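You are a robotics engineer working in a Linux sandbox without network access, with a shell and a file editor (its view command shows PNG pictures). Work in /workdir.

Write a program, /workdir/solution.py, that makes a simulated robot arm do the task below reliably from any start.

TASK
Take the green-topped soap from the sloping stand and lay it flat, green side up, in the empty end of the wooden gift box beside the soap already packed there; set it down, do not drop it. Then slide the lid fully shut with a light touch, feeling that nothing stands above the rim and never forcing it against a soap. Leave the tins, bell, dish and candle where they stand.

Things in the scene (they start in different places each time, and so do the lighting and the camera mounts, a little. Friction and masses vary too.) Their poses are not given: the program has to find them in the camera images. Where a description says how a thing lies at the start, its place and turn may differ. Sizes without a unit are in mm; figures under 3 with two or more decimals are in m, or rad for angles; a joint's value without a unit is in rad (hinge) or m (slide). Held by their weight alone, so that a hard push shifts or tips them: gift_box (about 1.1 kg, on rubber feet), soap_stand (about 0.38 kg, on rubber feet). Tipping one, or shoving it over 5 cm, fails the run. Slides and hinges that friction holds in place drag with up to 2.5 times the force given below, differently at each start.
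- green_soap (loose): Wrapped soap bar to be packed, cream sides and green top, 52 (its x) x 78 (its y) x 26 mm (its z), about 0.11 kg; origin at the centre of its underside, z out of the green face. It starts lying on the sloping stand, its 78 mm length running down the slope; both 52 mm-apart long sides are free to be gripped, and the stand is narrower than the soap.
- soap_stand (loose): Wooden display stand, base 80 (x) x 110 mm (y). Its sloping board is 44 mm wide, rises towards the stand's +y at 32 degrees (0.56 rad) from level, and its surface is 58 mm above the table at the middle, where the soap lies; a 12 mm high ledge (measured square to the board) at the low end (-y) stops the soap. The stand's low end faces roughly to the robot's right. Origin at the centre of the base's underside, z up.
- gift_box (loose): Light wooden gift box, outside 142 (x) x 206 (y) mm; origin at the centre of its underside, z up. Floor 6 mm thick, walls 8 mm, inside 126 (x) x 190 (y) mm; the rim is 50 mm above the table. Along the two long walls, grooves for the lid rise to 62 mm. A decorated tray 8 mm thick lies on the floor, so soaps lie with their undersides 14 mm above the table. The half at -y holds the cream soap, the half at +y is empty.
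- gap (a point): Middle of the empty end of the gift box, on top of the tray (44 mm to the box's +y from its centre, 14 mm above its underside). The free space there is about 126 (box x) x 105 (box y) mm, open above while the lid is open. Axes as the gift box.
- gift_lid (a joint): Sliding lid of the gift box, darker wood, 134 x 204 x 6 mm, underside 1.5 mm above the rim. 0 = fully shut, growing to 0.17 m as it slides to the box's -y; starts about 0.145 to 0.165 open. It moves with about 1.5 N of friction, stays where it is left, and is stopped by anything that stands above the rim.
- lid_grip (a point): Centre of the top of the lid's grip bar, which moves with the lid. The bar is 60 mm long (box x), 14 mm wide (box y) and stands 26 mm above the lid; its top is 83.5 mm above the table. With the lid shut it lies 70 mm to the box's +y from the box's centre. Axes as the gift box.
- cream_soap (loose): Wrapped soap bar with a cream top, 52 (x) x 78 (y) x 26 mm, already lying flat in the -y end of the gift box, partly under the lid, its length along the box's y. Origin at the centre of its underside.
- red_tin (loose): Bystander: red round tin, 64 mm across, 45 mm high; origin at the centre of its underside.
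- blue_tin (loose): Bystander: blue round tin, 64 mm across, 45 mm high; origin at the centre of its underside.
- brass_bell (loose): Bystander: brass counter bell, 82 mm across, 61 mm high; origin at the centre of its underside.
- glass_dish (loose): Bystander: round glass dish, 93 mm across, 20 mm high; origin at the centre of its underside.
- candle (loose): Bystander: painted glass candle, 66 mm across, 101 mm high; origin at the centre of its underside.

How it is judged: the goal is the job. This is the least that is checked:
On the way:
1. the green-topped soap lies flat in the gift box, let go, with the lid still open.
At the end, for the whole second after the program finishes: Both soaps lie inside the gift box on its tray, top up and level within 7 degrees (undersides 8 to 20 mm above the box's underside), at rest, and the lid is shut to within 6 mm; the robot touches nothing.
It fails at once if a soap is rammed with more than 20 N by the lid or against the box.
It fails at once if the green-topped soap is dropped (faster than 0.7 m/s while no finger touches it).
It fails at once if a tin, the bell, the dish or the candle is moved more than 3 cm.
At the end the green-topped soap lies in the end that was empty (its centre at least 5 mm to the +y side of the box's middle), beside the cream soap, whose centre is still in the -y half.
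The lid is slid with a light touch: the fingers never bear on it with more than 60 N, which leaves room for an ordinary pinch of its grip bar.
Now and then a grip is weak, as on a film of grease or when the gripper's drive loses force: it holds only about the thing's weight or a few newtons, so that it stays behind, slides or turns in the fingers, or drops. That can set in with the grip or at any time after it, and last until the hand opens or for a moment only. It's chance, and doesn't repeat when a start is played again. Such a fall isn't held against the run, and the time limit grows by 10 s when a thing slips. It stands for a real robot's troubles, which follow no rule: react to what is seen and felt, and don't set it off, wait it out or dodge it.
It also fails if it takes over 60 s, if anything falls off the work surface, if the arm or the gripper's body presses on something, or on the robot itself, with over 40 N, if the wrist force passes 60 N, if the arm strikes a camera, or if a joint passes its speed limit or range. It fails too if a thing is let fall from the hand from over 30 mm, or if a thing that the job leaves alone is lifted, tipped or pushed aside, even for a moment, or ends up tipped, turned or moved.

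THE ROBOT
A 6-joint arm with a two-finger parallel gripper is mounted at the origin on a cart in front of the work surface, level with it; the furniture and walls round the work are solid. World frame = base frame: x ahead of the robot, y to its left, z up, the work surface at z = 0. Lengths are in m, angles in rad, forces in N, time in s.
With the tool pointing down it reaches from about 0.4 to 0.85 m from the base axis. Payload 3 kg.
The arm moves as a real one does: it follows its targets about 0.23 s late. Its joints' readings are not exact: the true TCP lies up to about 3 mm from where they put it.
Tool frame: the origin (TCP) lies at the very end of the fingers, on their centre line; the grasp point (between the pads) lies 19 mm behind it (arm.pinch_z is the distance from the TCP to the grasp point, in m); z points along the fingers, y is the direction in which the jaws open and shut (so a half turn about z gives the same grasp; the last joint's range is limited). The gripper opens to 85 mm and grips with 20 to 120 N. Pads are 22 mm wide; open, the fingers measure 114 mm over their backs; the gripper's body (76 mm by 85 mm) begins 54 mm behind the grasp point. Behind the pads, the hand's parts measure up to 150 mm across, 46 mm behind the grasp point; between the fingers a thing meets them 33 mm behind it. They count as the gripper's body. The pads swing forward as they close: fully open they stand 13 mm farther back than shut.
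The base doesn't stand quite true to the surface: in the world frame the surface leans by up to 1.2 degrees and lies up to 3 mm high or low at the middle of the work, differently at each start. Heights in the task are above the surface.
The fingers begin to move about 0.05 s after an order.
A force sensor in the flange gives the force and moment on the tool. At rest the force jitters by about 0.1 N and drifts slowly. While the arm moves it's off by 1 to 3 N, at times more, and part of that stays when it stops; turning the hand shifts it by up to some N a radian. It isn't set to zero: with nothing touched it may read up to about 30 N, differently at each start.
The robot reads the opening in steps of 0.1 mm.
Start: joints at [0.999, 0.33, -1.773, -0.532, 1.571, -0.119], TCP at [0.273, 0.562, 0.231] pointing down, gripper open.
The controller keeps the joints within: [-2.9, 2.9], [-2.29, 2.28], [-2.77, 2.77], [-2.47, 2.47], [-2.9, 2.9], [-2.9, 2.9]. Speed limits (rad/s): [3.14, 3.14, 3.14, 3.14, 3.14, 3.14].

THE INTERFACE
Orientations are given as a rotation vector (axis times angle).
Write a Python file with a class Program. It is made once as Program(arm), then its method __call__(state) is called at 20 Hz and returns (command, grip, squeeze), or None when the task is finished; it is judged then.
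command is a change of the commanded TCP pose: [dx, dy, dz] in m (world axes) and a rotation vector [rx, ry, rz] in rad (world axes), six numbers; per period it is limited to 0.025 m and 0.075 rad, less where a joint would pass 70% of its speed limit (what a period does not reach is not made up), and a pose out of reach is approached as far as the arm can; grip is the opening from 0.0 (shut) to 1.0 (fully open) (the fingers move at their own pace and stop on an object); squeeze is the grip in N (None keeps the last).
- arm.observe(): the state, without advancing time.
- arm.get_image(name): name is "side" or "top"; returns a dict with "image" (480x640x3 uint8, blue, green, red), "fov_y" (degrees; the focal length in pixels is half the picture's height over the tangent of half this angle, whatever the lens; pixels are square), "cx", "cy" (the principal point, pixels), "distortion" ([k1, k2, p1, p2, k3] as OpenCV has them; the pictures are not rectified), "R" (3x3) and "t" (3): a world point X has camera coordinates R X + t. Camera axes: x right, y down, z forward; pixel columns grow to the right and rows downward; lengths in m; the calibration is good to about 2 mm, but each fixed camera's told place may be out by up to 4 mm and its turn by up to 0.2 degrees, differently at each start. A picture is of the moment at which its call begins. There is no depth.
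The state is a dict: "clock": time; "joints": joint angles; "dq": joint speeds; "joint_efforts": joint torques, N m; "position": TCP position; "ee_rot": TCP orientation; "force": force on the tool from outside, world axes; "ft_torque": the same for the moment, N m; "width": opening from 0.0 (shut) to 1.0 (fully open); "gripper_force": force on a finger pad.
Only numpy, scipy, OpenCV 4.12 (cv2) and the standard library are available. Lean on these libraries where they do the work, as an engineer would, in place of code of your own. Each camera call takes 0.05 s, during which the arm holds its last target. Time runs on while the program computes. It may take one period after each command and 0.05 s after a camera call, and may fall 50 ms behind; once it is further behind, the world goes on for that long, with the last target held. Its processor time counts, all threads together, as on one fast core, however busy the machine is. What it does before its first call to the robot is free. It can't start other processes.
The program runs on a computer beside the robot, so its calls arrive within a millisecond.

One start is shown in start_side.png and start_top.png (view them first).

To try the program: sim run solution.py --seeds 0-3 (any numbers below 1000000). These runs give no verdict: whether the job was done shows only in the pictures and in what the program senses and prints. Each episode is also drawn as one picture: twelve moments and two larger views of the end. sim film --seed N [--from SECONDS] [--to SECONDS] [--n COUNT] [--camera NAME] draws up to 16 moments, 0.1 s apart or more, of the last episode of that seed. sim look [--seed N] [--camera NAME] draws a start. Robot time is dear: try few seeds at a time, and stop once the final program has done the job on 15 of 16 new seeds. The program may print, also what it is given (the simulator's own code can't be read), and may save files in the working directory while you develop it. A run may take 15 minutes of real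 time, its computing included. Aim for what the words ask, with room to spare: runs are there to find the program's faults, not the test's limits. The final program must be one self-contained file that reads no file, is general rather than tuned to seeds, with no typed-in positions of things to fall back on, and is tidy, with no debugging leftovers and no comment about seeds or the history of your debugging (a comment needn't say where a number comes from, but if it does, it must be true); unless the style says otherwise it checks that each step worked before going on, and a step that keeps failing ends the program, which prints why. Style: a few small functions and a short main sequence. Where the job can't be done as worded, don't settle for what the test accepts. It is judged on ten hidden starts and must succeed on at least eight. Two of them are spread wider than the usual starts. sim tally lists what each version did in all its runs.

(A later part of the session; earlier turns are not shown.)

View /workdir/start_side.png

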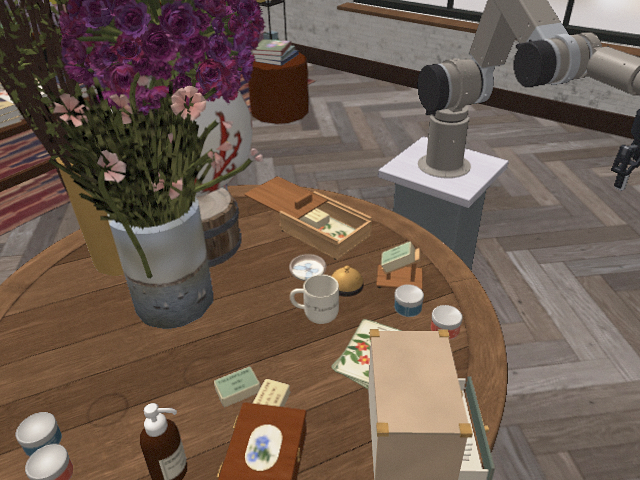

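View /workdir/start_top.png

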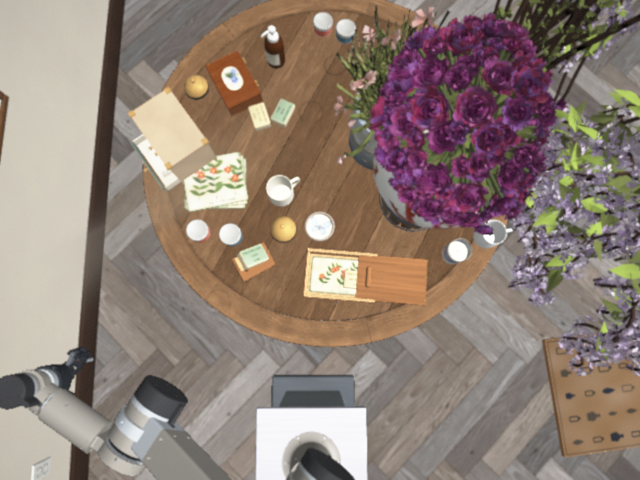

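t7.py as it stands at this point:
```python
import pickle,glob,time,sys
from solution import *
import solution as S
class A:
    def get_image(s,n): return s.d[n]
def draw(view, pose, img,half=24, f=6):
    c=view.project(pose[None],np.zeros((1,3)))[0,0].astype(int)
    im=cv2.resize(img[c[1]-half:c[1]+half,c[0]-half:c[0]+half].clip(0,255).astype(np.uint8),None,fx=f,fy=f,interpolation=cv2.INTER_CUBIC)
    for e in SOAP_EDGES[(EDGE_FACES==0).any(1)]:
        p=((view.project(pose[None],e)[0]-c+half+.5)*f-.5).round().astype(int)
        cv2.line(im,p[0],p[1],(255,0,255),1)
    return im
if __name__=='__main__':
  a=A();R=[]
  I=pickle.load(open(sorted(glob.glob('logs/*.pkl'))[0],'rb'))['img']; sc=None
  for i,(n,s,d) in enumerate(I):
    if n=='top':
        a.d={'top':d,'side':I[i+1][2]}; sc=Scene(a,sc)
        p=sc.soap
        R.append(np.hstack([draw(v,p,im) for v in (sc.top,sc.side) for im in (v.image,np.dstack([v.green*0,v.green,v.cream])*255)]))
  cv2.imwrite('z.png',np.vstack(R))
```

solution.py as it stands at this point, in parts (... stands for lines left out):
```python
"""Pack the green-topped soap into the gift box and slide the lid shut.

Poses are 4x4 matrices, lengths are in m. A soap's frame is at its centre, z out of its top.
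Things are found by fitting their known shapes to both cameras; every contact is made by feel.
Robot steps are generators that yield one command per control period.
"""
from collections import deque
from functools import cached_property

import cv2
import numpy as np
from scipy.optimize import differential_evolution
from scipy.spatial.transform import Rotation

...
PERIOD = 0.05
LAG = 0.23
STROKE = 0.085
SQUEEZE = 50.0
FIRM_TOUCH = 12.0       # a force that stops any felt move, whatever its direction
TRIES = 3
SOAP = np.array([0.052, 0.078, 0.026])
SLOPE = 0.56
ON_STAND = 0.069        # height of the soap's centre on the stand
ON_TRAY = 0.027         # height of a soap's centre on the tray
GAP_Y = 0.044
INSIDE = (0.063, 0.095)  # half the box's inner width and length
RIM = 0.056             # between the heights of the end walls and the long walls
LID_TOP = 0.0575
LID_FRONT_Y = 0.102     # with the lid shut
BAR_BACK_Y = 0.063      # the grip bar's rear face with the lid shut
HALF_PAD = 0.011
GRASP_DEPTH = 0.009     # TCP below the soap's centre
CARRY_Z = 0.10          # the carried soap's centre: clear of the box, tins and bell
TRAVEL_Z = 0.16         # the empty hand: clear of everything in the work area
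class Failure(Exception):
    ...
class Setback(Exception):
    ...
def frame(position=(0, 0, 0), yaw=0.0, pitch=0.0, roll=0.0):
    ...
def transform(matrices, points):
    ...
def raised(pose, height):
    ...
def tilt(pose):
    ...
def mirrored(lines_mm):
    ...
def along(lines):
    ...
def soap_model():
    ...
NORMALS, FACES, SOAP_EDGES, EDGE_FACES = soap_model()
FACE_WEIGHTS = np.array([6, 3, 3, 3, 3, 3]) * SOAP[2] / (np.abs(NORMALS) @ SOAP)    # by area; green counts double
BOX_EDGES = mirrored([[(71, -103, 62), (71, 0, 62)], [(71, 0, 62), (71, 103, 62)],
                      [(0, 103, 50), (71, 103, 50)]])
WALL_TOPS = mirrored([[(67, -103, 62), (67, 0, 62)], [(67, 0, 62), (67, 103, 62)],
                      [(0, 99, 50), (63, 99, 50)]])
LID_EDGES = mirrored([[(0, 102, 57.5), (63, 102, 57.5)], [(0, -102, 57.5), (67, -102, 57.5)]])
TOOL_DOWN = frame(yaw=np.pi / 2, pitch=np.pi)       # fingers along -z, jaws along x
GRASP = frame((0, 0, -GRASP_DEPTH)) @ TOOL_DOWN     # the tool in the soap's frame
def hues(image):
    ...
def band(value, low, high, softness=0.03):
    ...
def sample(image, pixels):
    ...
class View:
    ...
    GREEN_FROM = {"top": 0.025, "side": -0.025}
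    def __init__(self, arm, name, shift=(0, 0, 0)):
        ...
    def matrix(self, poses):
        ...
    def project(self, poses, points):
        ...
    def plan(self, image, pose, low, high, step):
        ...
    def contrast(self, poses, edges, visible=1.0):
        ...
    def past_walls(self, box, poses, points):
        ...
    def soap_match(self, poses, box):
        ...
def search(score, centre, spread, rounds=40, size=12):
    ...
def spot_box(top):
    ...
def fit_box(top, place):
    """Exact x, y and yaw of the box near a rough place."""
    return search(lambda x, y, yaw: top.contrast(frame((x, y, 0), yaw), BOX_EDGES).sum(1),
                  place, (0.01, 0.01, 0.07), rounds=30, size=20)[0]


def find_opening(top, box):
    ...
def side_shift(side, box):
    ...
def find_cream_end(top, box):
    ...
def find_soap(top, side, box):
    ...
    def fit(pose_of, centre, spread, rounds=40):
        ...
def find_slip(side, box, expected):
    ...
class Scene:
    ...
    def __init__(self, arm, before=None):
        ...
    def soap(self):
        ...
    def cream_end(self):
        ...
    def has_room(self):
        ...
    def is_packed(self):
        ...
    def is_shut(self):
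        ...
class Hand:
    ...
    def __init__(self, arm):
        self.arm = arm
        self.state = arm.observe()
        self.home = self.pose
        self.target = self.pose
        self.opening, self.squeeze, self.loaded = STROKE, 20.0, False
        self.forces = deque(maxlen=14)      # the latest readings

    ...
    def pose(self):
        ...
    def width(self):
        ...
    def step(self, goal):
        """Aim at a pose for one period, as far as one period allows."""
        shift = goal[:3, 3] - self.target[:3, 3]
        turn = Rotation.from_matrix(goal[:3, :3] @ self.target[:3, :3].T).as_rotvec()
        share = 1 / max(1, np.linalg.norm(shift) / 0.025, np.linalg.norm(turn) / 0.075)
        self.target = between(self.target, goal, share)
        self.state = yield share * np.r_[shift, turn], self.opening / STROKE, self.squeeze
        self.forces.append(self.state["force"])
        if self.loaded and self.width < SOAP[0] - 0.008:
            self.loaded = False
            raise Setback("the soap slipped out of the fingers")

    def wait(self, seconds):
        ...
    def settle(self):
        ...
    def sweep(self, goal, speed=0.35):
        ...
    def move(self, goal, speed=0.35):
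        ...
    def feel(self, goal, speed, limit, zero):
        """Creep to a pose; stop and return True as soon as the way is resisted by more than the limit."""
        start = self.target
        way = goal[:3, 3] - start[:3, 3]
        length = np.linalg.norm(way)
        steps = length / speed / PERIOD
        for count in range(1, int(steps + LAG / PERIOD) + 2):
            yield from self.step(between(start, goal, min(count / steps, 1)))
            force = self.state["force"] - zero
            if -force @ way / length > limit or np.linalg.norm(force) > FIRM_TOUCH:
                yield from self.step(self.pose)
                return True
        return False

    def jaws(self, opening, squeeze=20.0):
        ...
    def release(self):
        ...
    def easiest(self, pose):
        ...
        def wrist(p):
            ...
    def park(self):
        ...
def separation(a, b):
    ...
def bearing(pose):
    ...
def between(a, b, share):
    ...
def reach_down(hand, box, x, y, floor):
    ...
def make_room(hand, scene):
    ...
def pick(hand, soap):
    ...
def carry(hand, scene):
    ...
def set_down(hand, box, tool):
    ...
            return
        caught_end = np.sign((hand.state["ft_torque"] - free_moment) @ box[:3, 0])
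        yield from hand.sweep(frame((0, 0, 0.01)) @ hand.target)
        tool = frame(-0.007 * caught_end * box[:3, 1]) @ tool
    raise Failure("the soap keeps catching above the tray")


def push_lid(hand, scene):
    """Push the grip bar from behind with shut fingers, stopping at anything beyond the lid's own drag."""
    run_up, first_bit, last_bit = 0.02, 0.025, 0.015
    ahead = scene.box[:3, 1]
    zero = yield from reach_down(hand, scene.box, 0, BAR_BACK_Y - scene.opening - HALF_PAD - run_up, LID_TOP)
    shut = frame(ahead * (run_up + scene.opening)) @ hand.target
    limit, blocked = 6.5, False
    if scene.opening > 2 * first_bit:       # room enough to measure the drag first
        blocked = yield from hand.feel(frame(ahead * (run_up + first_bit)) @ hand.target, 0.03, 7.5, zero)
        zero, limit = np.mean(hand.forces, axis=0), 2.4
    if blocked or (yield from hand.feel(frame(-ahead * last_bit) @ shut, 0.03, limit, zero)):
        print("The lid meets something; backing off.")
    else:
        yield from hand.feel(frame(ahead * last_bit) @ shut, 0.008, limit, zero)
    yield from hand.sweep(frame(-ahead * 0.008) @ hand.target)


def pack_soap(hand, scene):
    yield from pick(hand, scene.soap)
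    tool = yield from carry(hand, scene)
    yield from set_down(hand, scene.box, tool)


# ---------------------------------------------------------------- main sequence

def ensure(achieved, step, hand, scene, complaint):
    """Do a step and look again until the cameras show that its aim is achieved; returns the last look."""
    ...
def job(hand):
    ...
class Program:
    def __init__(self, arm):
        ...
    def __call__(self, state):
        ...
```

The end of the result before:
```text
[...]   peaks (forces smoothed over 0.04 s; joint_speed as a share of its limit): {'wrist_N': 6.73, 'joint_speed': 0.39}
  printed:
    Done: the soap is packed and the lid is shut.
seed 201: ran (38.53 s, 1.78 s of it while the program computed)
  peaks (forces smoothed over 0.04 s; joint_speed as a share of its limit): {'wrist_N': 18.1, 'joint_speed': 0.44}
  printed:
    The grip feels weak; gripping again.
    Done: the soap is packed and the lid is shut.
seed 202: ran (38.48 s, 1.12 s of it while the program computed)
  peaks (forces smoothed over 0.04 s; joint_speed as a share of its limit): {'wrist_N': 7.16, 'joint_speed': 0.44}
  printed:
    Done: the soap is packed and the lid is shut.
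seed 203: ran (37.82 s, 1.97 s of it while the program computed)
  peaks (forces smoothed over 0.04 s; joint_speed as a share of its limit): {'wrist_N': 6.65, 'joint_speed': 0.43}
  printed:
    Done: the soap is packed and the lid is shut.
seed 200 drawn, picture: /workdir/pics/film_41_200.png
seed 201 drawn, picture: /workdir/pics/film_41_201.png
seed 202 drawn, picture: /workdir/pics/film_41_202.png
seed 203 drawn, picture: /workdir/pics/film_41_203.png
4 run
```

```bash
cd /workdir; sim run solution.py --seeds 204-209 | grep -v drawn; sim film --seed 201 --from 3 --to 18 --n 16
```

View /workdir/pics/film_41_201.png

```text
seed 204: ran (39.79 s, 1.54 s of it while the program computed)
  peaks (forces smoothed over 0.04 s; joint_speed as a share of its limit): {'wrist_N': 6.65, 'joint_speed': 0.53}
  printed:
    Done: the soap is packed and the lid is shut.
seed 205: ran (39.58 s, 1.43 s of it while the program computed)
  peaks (forces smoothed over 0.04 s; joint_speed as a share of its limit): {'wrist_N': 7.22, 'joint_speed': 0.39}
  printed:
    Done: the soap is packed and the lid is shut.
seed 206: ran (37.98 s, 1.68 s of it while the program computed)
  peaks (forces smoothed over 0.04 s; joint_speed as a share of its limit): {'wrist_N': 8.82, 'joint_speed': 0.6}
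  printed:
    Done: the soap is packed and the lid is shut.
seed 207: ran (48.37 s, 1.62 s of it while the program computed)
  peaks (forces smoothed over 0.04 s; joint_speed as a share of its limit): {'wrist_N': 8.65, 'joint_speed': 0.44}
  printed:
    Done: the soap is packed and the lid is shut.
seed 208: ran (37.73 s, 1.78 s of it while the program computed)
  peaks (forces smoothed over 0.04 s; joint_speed as a share of its limit): {'wrist_N': 8.28, 'joint_speed': 0.58}
  printed:
    Done: the soap is packed and the lid is shut.
seed 209: ran (38.61 s, 1.51 s of it while the program computed)
  peaks (forces smoothed over 0.04 s; joint_speed as a share of its limit): {'wrist_N': 6.08, 'joint_speed': 0.57}
  printed:
    Done: the soap is packed and the lid is shut.
6 run
picture: /workdir/pics/part_1_201.png
```

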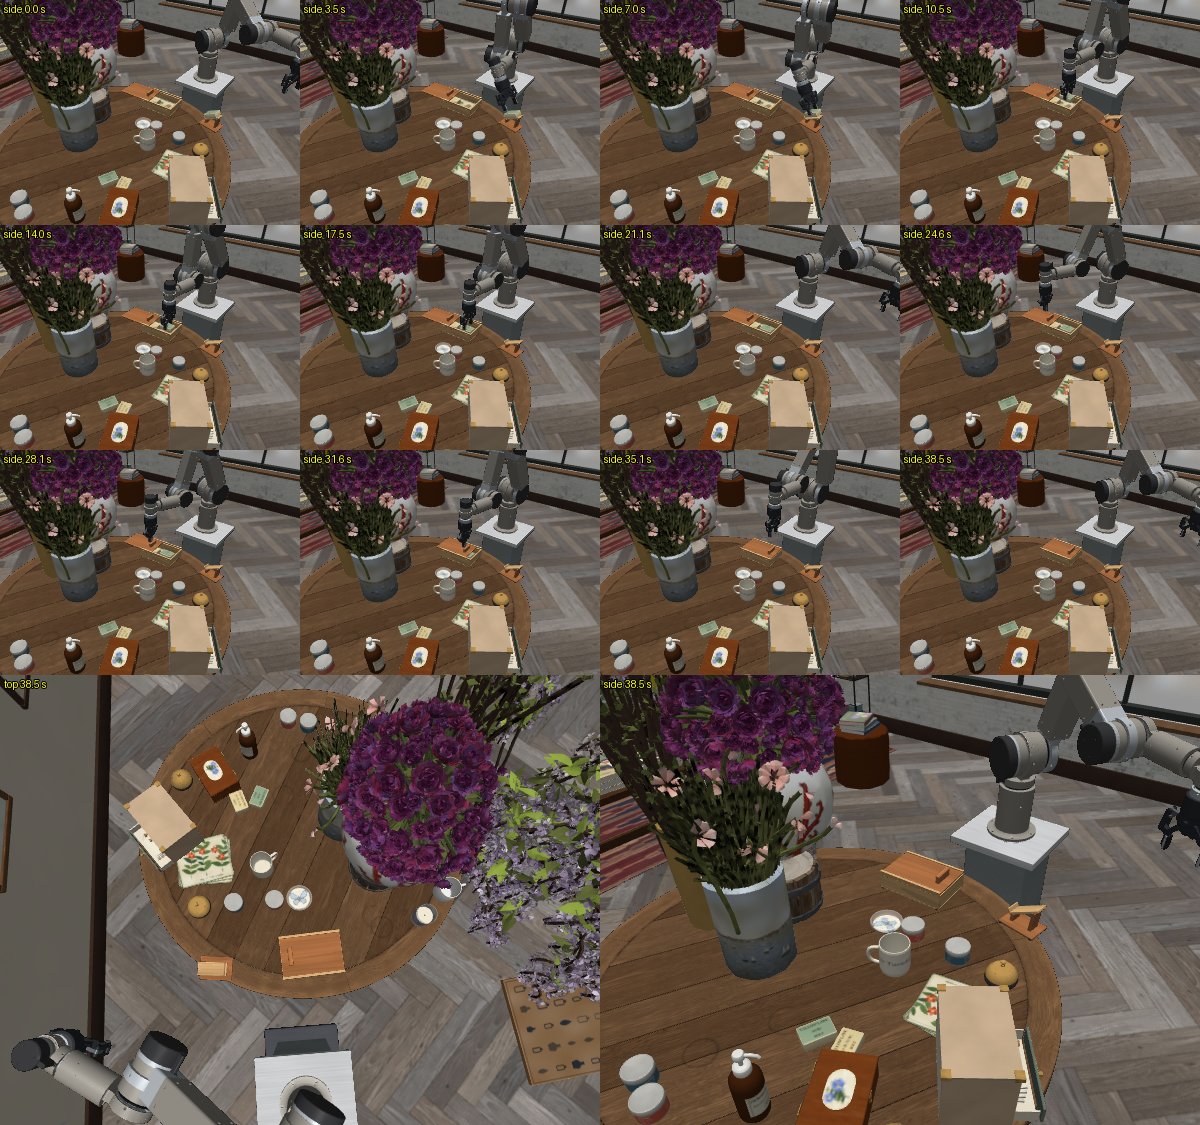

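```bash
cd /workdir; sim run solution.py --seeds 210-215 | grep -v drawn; sim tally | tail -3; cp pics/film_*_207.png z.png
```

View /workdir/z.png

```text
seed 210: ran (40.79 s, 1.44 s of it while the program computed)
  peaks (forces smoothed over 0.04 s; joint_speed as a share of its limit): {'wrist_N': 10.69, 'joint_speed': 0.35}
  printed:
    Done: the soap is packed and the lid is shut.
seed 211: ran (39.71 s, 1.51 s of it while the program computed)
  peaks (forces smoothed over 0.04 s; joint_speed as a share of its limit): {'wrist_N': 8.4, 'joint_speed': 0.55}
  printed:
    Done: the soap is packed and the lid is shut.
seed 212: ran (54.86 s, 1.71 s of it while the program computed)
  peaks (forces smoothed over 0.04 s; joint_speed as a share of its limit): {'wrist_N': 8.0, 'joint_speed': 0.37}
  printed:
    Done: the soap is packed and the lid is shut.
seed 213: ran (39.32 s, 1.82 s of it while the program computed)
  peaks (forces smoothed over 0.04 s; joint_speed as a share of its limit): {'wrist_N': 6.56, 'joint_speed': 0.47}
  printed:
    Done: the soap is packed and the lid is shut.
seed 214: ran (39.08 s, 1.68 s of it while the program computed)
  peaks (forces smoothed over 0.04 s; joint_speed as a share of its limit): {'wrist_N': 9.62, 'joint_speed': 0.33}
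  printed:
    Done: the soap is packed and the lid is shut.
seed 215: ran (40.03 s, 1.48 s of it while the program computed)
  peaks (forces smoothed over 0.04 s; joint_speed as a share of its limit): {'wrist_N': 7.83, 'joint_speed': 0.58}
  printed:
    Done: the soap is packed and the lid is shut.
6 run
version 11, dev.py: 1 runs, on seeds 9; peak wrist force 10 N, highest fall 0 mm, largest shift of a thing to be left alone 17 mm
version 12, dev.py: 1 runs, on seeds 9; peak wrist force 6 N, highest fall 0 mm, largest shift of a thing to be left alone 1 mm
version 13, solution.py as it stands: 16 runs, on seeds 200-215; peak wrist force 18 N, highest fall 0 mm, largest shift of a thing to be left alone 20 mm
```

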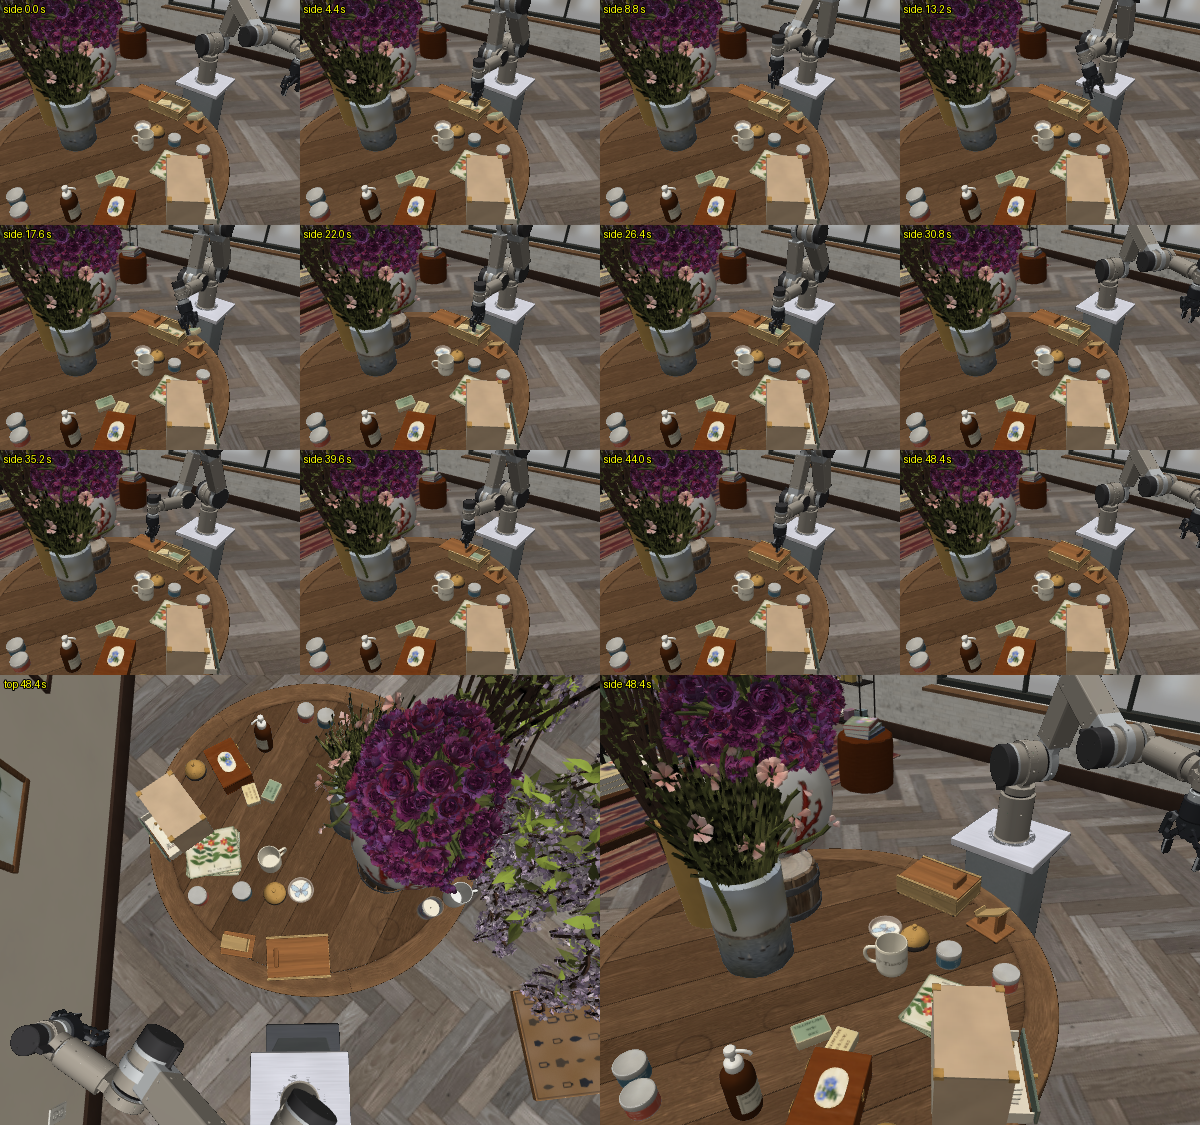

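```bash
cd /workdir; sim tally; for s in $(seq 200 215); do sim film --seed $s --from 0 --to 60 --n 2 --camera top; done; python3 -c "
import cv2,glob
print(cv2.imread(glob.glob('pics/part_*_215.png')[0]).shape)"
```

```text
versions 1-1: 1 runs
version 2, grab.py: 19 runs, on seeds 1-15,29,52,72,110; peak wrist force 0 N, highest fall 0 mm, largest shift of a thing to be left alone 2 mm
version 3, dev.py: 1 runs, on seeds 0; peak wrist force 21 N, highest fall 3 mm, largest shift of a thing to be left alone 0 mm
version 4, dev.py: 2 runs, on seeds 1-2; peak wrist force 185 N, highest fall 0 mm, largest shift of a thing to be left alone 1 mm
version 5, dev.py: 4 runs, on seeds 2-5; peak wrist force 31 N, highest fall 0 mm, largest shift of a thing to be left alone 1 mm
version 6, dev.py: 4 runs, on seeds 5,10,29,104; peak wrist force 11 N, highest fall 0 mm, largest shift of a thing to be left alone 0 mm
version 7, dev.py: 1 runs, on seeds 9; peak wrist force 16 N, highest fall 0 mm, largest shift of a thing to be left alone 0 mm
version 8, dev.py: 1 runs, on seeds 3; peak wrist force 10 N, highest fall 0 mm, largest shift of a thing to be left alone 0 mm
version 9, dev.py: 1 runs, on seeds 6; peak wrist force 12 N, highest fall 0 mm, largest shift of a thing to be left alone 0 mm
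version 10, dev.py: 1 runs, on seeds 10; peak wrist force 7 N, highest fall 0 mm, largest shift of a thing to be left alone 2 mm
version 11, dev.py: 1 runs, on seeds 9; peak wrist force 10 N, highest fall 0 mm, largest shift of a thing to be left alone 17 mm
version 12, dev.py: 1 runs, on seeds 9; peak wrist force 6 N, highest fall 0 mm, largest shift of a thing to be left alone 1 mm
version 13, solution.py as it stands: 16 runs, on seeds 200-215; peak wrist force 18 N, highest fall 0 mm, largest shift of a thing to be left alone 20 mm
picture: /workdir/pics/part_2_200.png
picture: /workdir/pics/part_3_201.png
picture: /workdir/pics/part_4_202.png
picture: /workdir/pics/part_5_203.png
picture: /workdir/pics/part_6_204.png
picture: /workdir/pics/part_7_205.png
picture: /workdir/pics/part_8_206.png
picture: /workdir/pics/part_9_207.png
picture: /workdir/pics/part_10_208.png
picture: /workdir/pics/part_11_209.png
picture: /workdir/pics/part_12_210.png
picture: /workdir/pics/part_13_211.png
picture: /workdir/pics/part_14_212.png
picture: /workdir/pics/part_15_213.png
picture: /workdir/pics/part_16_214.png
picture: /workdir/pics/part_17_215.png
(450, 1200, 3)
```

```bash
cd /workdir; python3 - <<'E'
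import cv2,glob,numpy as np,pickle
T=[]
for s in range(200,216):
    im=cv2.imread(f'pics/part_{s-198}_{s}.png'); a,b=im[:,:600],im[:,600:]
    d=np.dstack([cv2.cvtColor(x,6) for x in (a,a,b)])[150:335,160:480]
    d=cv2.resize(d,None,fx=1.5,fy=1.5); cv2.putText(d,str(s),(3,270),0,.7,(0,255,255),2); T.append(d)
cv2.imwrite('z.png',np.vstack([np.hstack(T[i:i+4]) for i in range(0,16,4)]))
I=[d['image'] for n,s,d in pickle.load(open('logs/1799217353230666239.pkl','rb'))['img'] if n=='top']
cv2.imwrite('l0.png',cv2.resize(np.vstack([np.dstack([cv2.cvtColor(x,6) for x in (I[0],I[0],b)])[170:350,170:500] for b in I[1:]]),None,fx=2.5,fy=2.5))
E
```

View /workdir/z.png

View /workdir/l0.png

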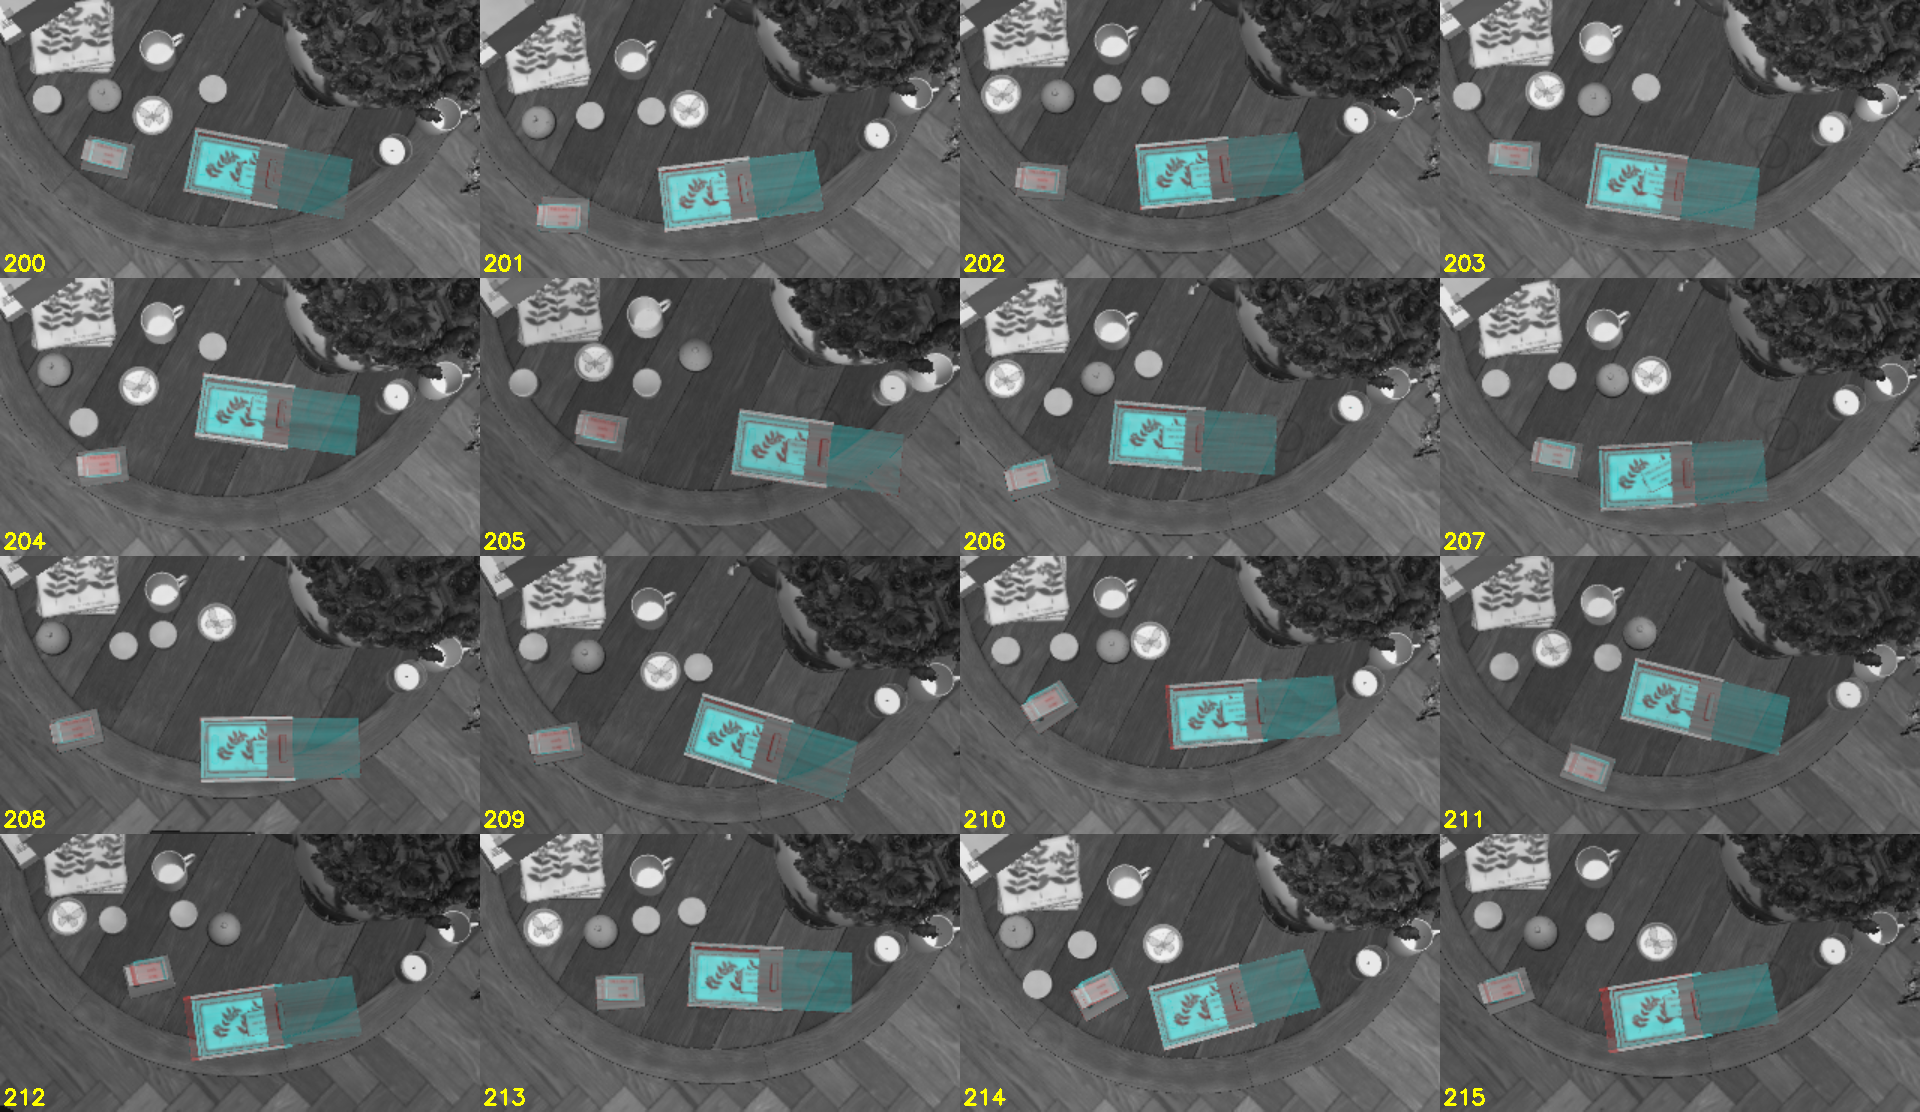

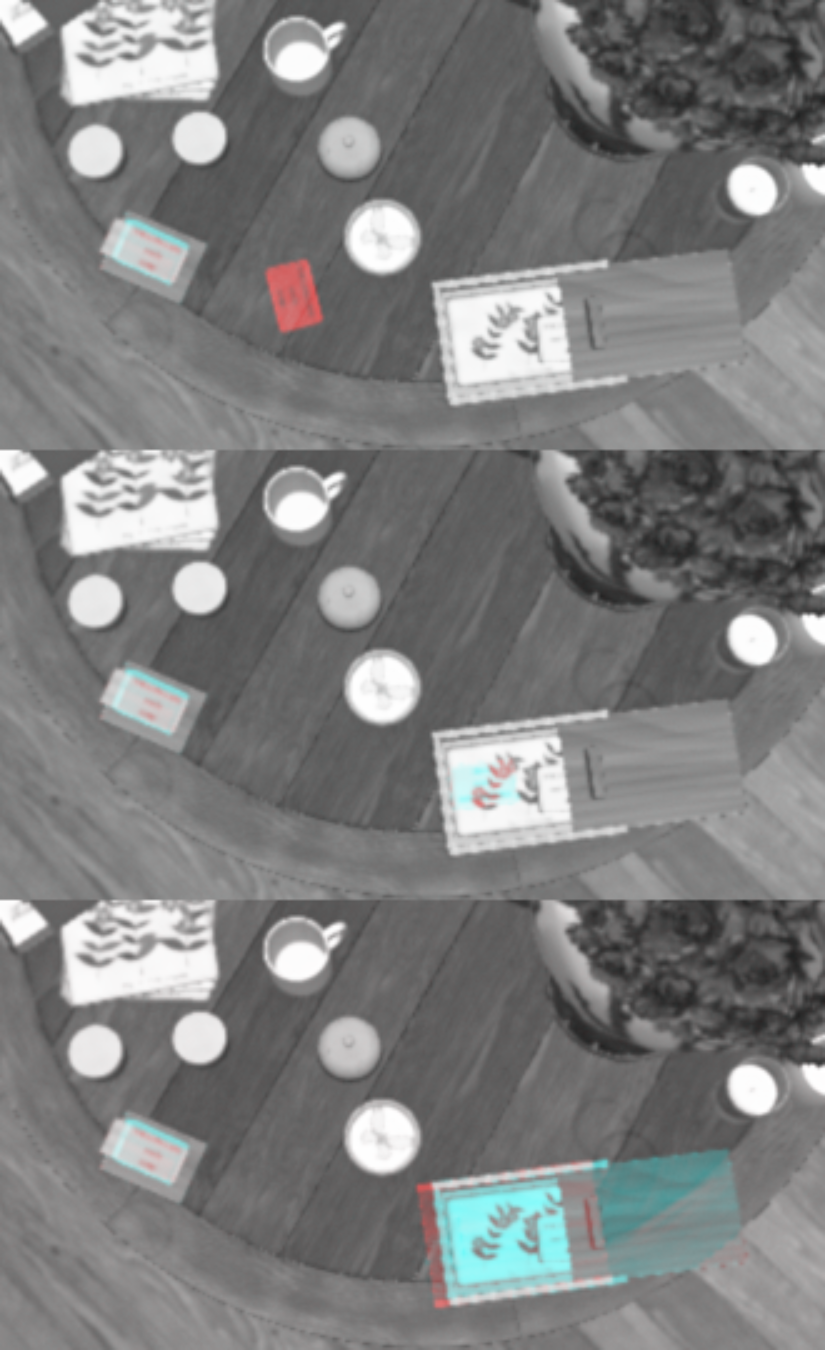

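```bash
cd /workdir; python3 - <<'E'
import pickle,glob,numpy as np
from solution import *
from t7 import A
a=A()
for f in sorted(glob.glob('logs/*.pkl'))[3:]:
    D=pickle.load(open(f,'rb')); L=D['st']
    J=[i for i,(s,r) in enumerate(L) if r and r[1]==0 and s['width']<.05 and 0.0013<r[0][1]<0.00151 and abs(r[0][2])<1e-5 and s['position'][2]<.08]
    if len(J)<70 or J[-1]-J[0]>len(J)+12: continue
    d=L[J[5]][1][0][:3]; d=d/np.linalg.norm(d)
    T=[x for n,s,x in D['img'] if n=='top']; a.d={'top':T[0]}; v=View(a,'top'); p=fit_box(v,spot_box(v)); op=find_opening(v,frame((*p[:2],0),p[2]))
    R=range(J[0]+1,J[0]+36); F=np.array([-L[i][0]['force']@d for i in R]); X=np.array([L[i][0]['position']@d for i in R])
    k=np.cumsum(F-F.mean()).argmin()
    c=X[k]; z=F[-12:].mean()
    R=range(J[-1],min(J[-1]+110,len(L)))
    a.d={'top':T[-1]}; v=View(a,'top'); q=search(lambda x, y, yaw: v.contrast(frame((x, y, 0), yaw), BOX_EDGES).sum(1),p,(.01,.025,.07),rounds=30,size=30)[0]
    st=[L[i][0]['position']@d-c-op for i in R if -L[i][0]['force']@d-z>2]
    print(f[-10:],'contact %.1f step %.1f'%((c-X[0])*1000,z-F[:k].mean()),np.round(np.array(st[:2])*1000,1),((q-p)*1000).round(1),find_opening(v,frame((*q[:2],0),q[2])).round(4))
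E
```

```text
734472.pkl contact 20.1 step 3.2 [0.9 1.3] [ 0.1 -0.2  3.9] -0.0
342060.pkl contact 13.2 step 3.4 [0.2 0.6] [0.1 0.8 3.5] -0.0
832532.pkl contact 15.7 step 3.9 [0.2 0.4] [-0.2  0.1  1.8] -0.0
888736.pkl contact 17.1 step 3.8 [0.5 0.5] [-0.1 -0.3 -0. ] 0.0005
712923.pkl contact 20.5 step 3.9 [0.4 0.6] [-0.2 -0.5  3.8] -0.0
718881.pkl contact 13.9 step 3.3 [1.5 1.7] [-0.   1.3 -3.9] -0.0005
666239.pkl contact 17.2 step 3.0 [0.5 0.9] [-1.9 16.8 11.9] -0.0005
065685.pkl contact 17.2 step 2.8 [-0.   0.3] [-0.   0.1  1.4] -0.0
```

```bash
cd /workdir; python3 - <<'E'
s=open('solution.py').read()
a=s.index('def push_lid'); b=s.index('def pack_soap')
s=s[:a]+'''def push_lid(hand, scene):
    """Push the grip bar from behind with shut fingers, stopping at anything beyond the lid's own drag."""
    run_up, first_bit = 0.02, 0.025
    ahead = scene.box[:3, 1]
    zero = yield from reach_down(hand, scene.box, 0, BAR_BACK_Y - scene.opening - HALF_PAD - run_up, LID_TOP)
    start = hand.target
    limit, doubt, blocked = 6.0, 0.008, False
    if scene.opening > 2 * first_bit:       # room enough to feel where the bar is and how the lid drags
        blocked = yield from hand.feel(frame(ahead * (run_up + first_bit)) @ start, 0.03, 7.5, zero)
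        places, forces = np.swapaxes(hand.trace, 0, 1)
        onset = np.cumsum((forces - forces.mean(0)) @ ahead).argmax()
        run_up = (places[onset] - start[:3, 3]) @ ahead
        zero, limit, doubt = forces[-14:].mean(0), 2.4, 0.0035
    shut = frame(ahead * (run_up + scene.opening)) @ start
    if blocked or (yield from hand.feel(frame(-ahead * (doubt + 0.005)) @ shut, 0.03, limit, zero)):
        print("The lid meets something; backing off.")
    else:
        yield from hand.feel(frame(ahead * doubt) @ shut, 0.008, limit, zero)
    yield from hand.sweep(frame(-ahead * 0.008) @ hand.target)


'''+s[b:]
s=s.replace("from collections import deque\n","")
s=s.replace("self.forces = deque(maxlen=14)      # the latest readings","self.trace = []     # positions and forces along the last felt move")
s=s.replace('        self.forces.append(self.state["force"])\n','')
s=s.replace("        steps = length / speed / PERIOD\n","        steps = length / speed / PERIOD\n        self.trace = []\n")
s=s.replace('            force = self.state["force"] - zero\n','            self.trace.append((self.state["position"], self.state["force"]))\n            force = self.state["force"] - zero\n')
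s=s.replace("place, (0.01, 0.01, 0.07), rounds=30, size=20)","place, (0.01, 0.025, 0.07), rounds=30, size=30)")
open('solution.py','w').write(s)
E
python3 - <<'E'
import pickle,glob,numpy as np
from solution import *
from t7 import A
a=A(); E=[]
for f in sorted(glob.glob('/workdir/data/*.pkl')):
    a.d=pickle.load(open(f,'rb')); v=View(a,'top'); r=spot_box(v); p=fit_box(v,r)
    q=search(lambda x, y, yaw: v.contrast(frame((x, y, 0), yaw), BOX_EDGES).sum(1),r,(.01,.01,.07),rounds=50,size=30)[0]; E.append(p-q)
print(np.abs(E).max(0))
E
cat solution.py tail.txt > dev.py; for s in 210 212 215; do sim run dev.py --seeds $s-$s | grep -v drawn; done; sim tally | tail -2
```

```text
[0.00012465 0.00017204 0.00314197]
seed 210: ran (42.98 s, 2.13 s of it while the program computed)
  peaks (forces smoothed over 0.04 s; joint_speed as a share of its limit): {'wrist_N': 24.84, 'joint_speed': 0.35}
  printed:
    opening 0.165
    soap [0.0509 0.3713 0.0636] 0.56 score [15.6]
    The grip feels weak; gripping again.
    slip [-0.0018 -0.0029  0.0195]
    felt 19.2 [0.0004 0.0001 0.0238] [-1.5  0.4  6.3]
    opening 0.165
    soap [0.0016 0.0401 0.0276] 0.0 score [12.6]
    felt 37.8 [ 0.0003 -0.0034  0.0006] [-1.7 -2.2  0.2]
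    opening -0.0005
    Done: the soap is packed and the lid is shut.
    /workdir/logs/1799218254391599960.pkl 41.5083
1 run
seed 212: ran (38.74 s, 1.54 s of it while the program computed)
  peaks (forces smoothed over 0.04 s; joint_speed as a share of its limit): {'wrist_N': 9.85, 'joint_speed': 0.5}
  printed:
    opening 0.1575
    soap [0.1366 0.1858 0.0691] 0.56 score [15.1]
    slip [-0.0014 -0.0011  0.0348]
    felt 16.1 [0.0004 0.0002 0.0236] [-3.   0.3 10.1]
    opening 0.1575
    soap [0.0019 0.0429 0.0271] 0.0 score [11.]
    opening -0.0005
    Done: the soap is packed and the lid is shut.
    /workdir/logs/1799218352095148023.pkl 37.275
1 run
seed 215: ran (37.97 s, 1.52 s of it while the program computed)
  peaks (forces smoothed over 0.04 s; joint_speed as a share of its limit): {'wrist_N': 8.74, 'joint_speed': 0.58}
  printed:
    opening 0.151
    soap [0.1032 0.323  0.0669] 0.56 score [14.6]
    slip [0.002  0.0014 0.0118]
    felt 15.6 [ 0.0006 -0.0003  0.0255] [-2.   0.6  8.5]
    opening 0.151
    soap [-0.0001  0.0429  0.0295] 0.0 score [10.5]
    opening -0.0
    Done: the soap is packed and the lid is shut.
    /workdir/logs/1799218436496116433.pkl 36.5167
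1 run
version 14, dev.py: 3 runs, on seeds 210,212,215; peak wrist force 25 N, highest fall 0 mm, largest shift of a thing to be left alone 4 mm
The program as it stands hasn't run.
```

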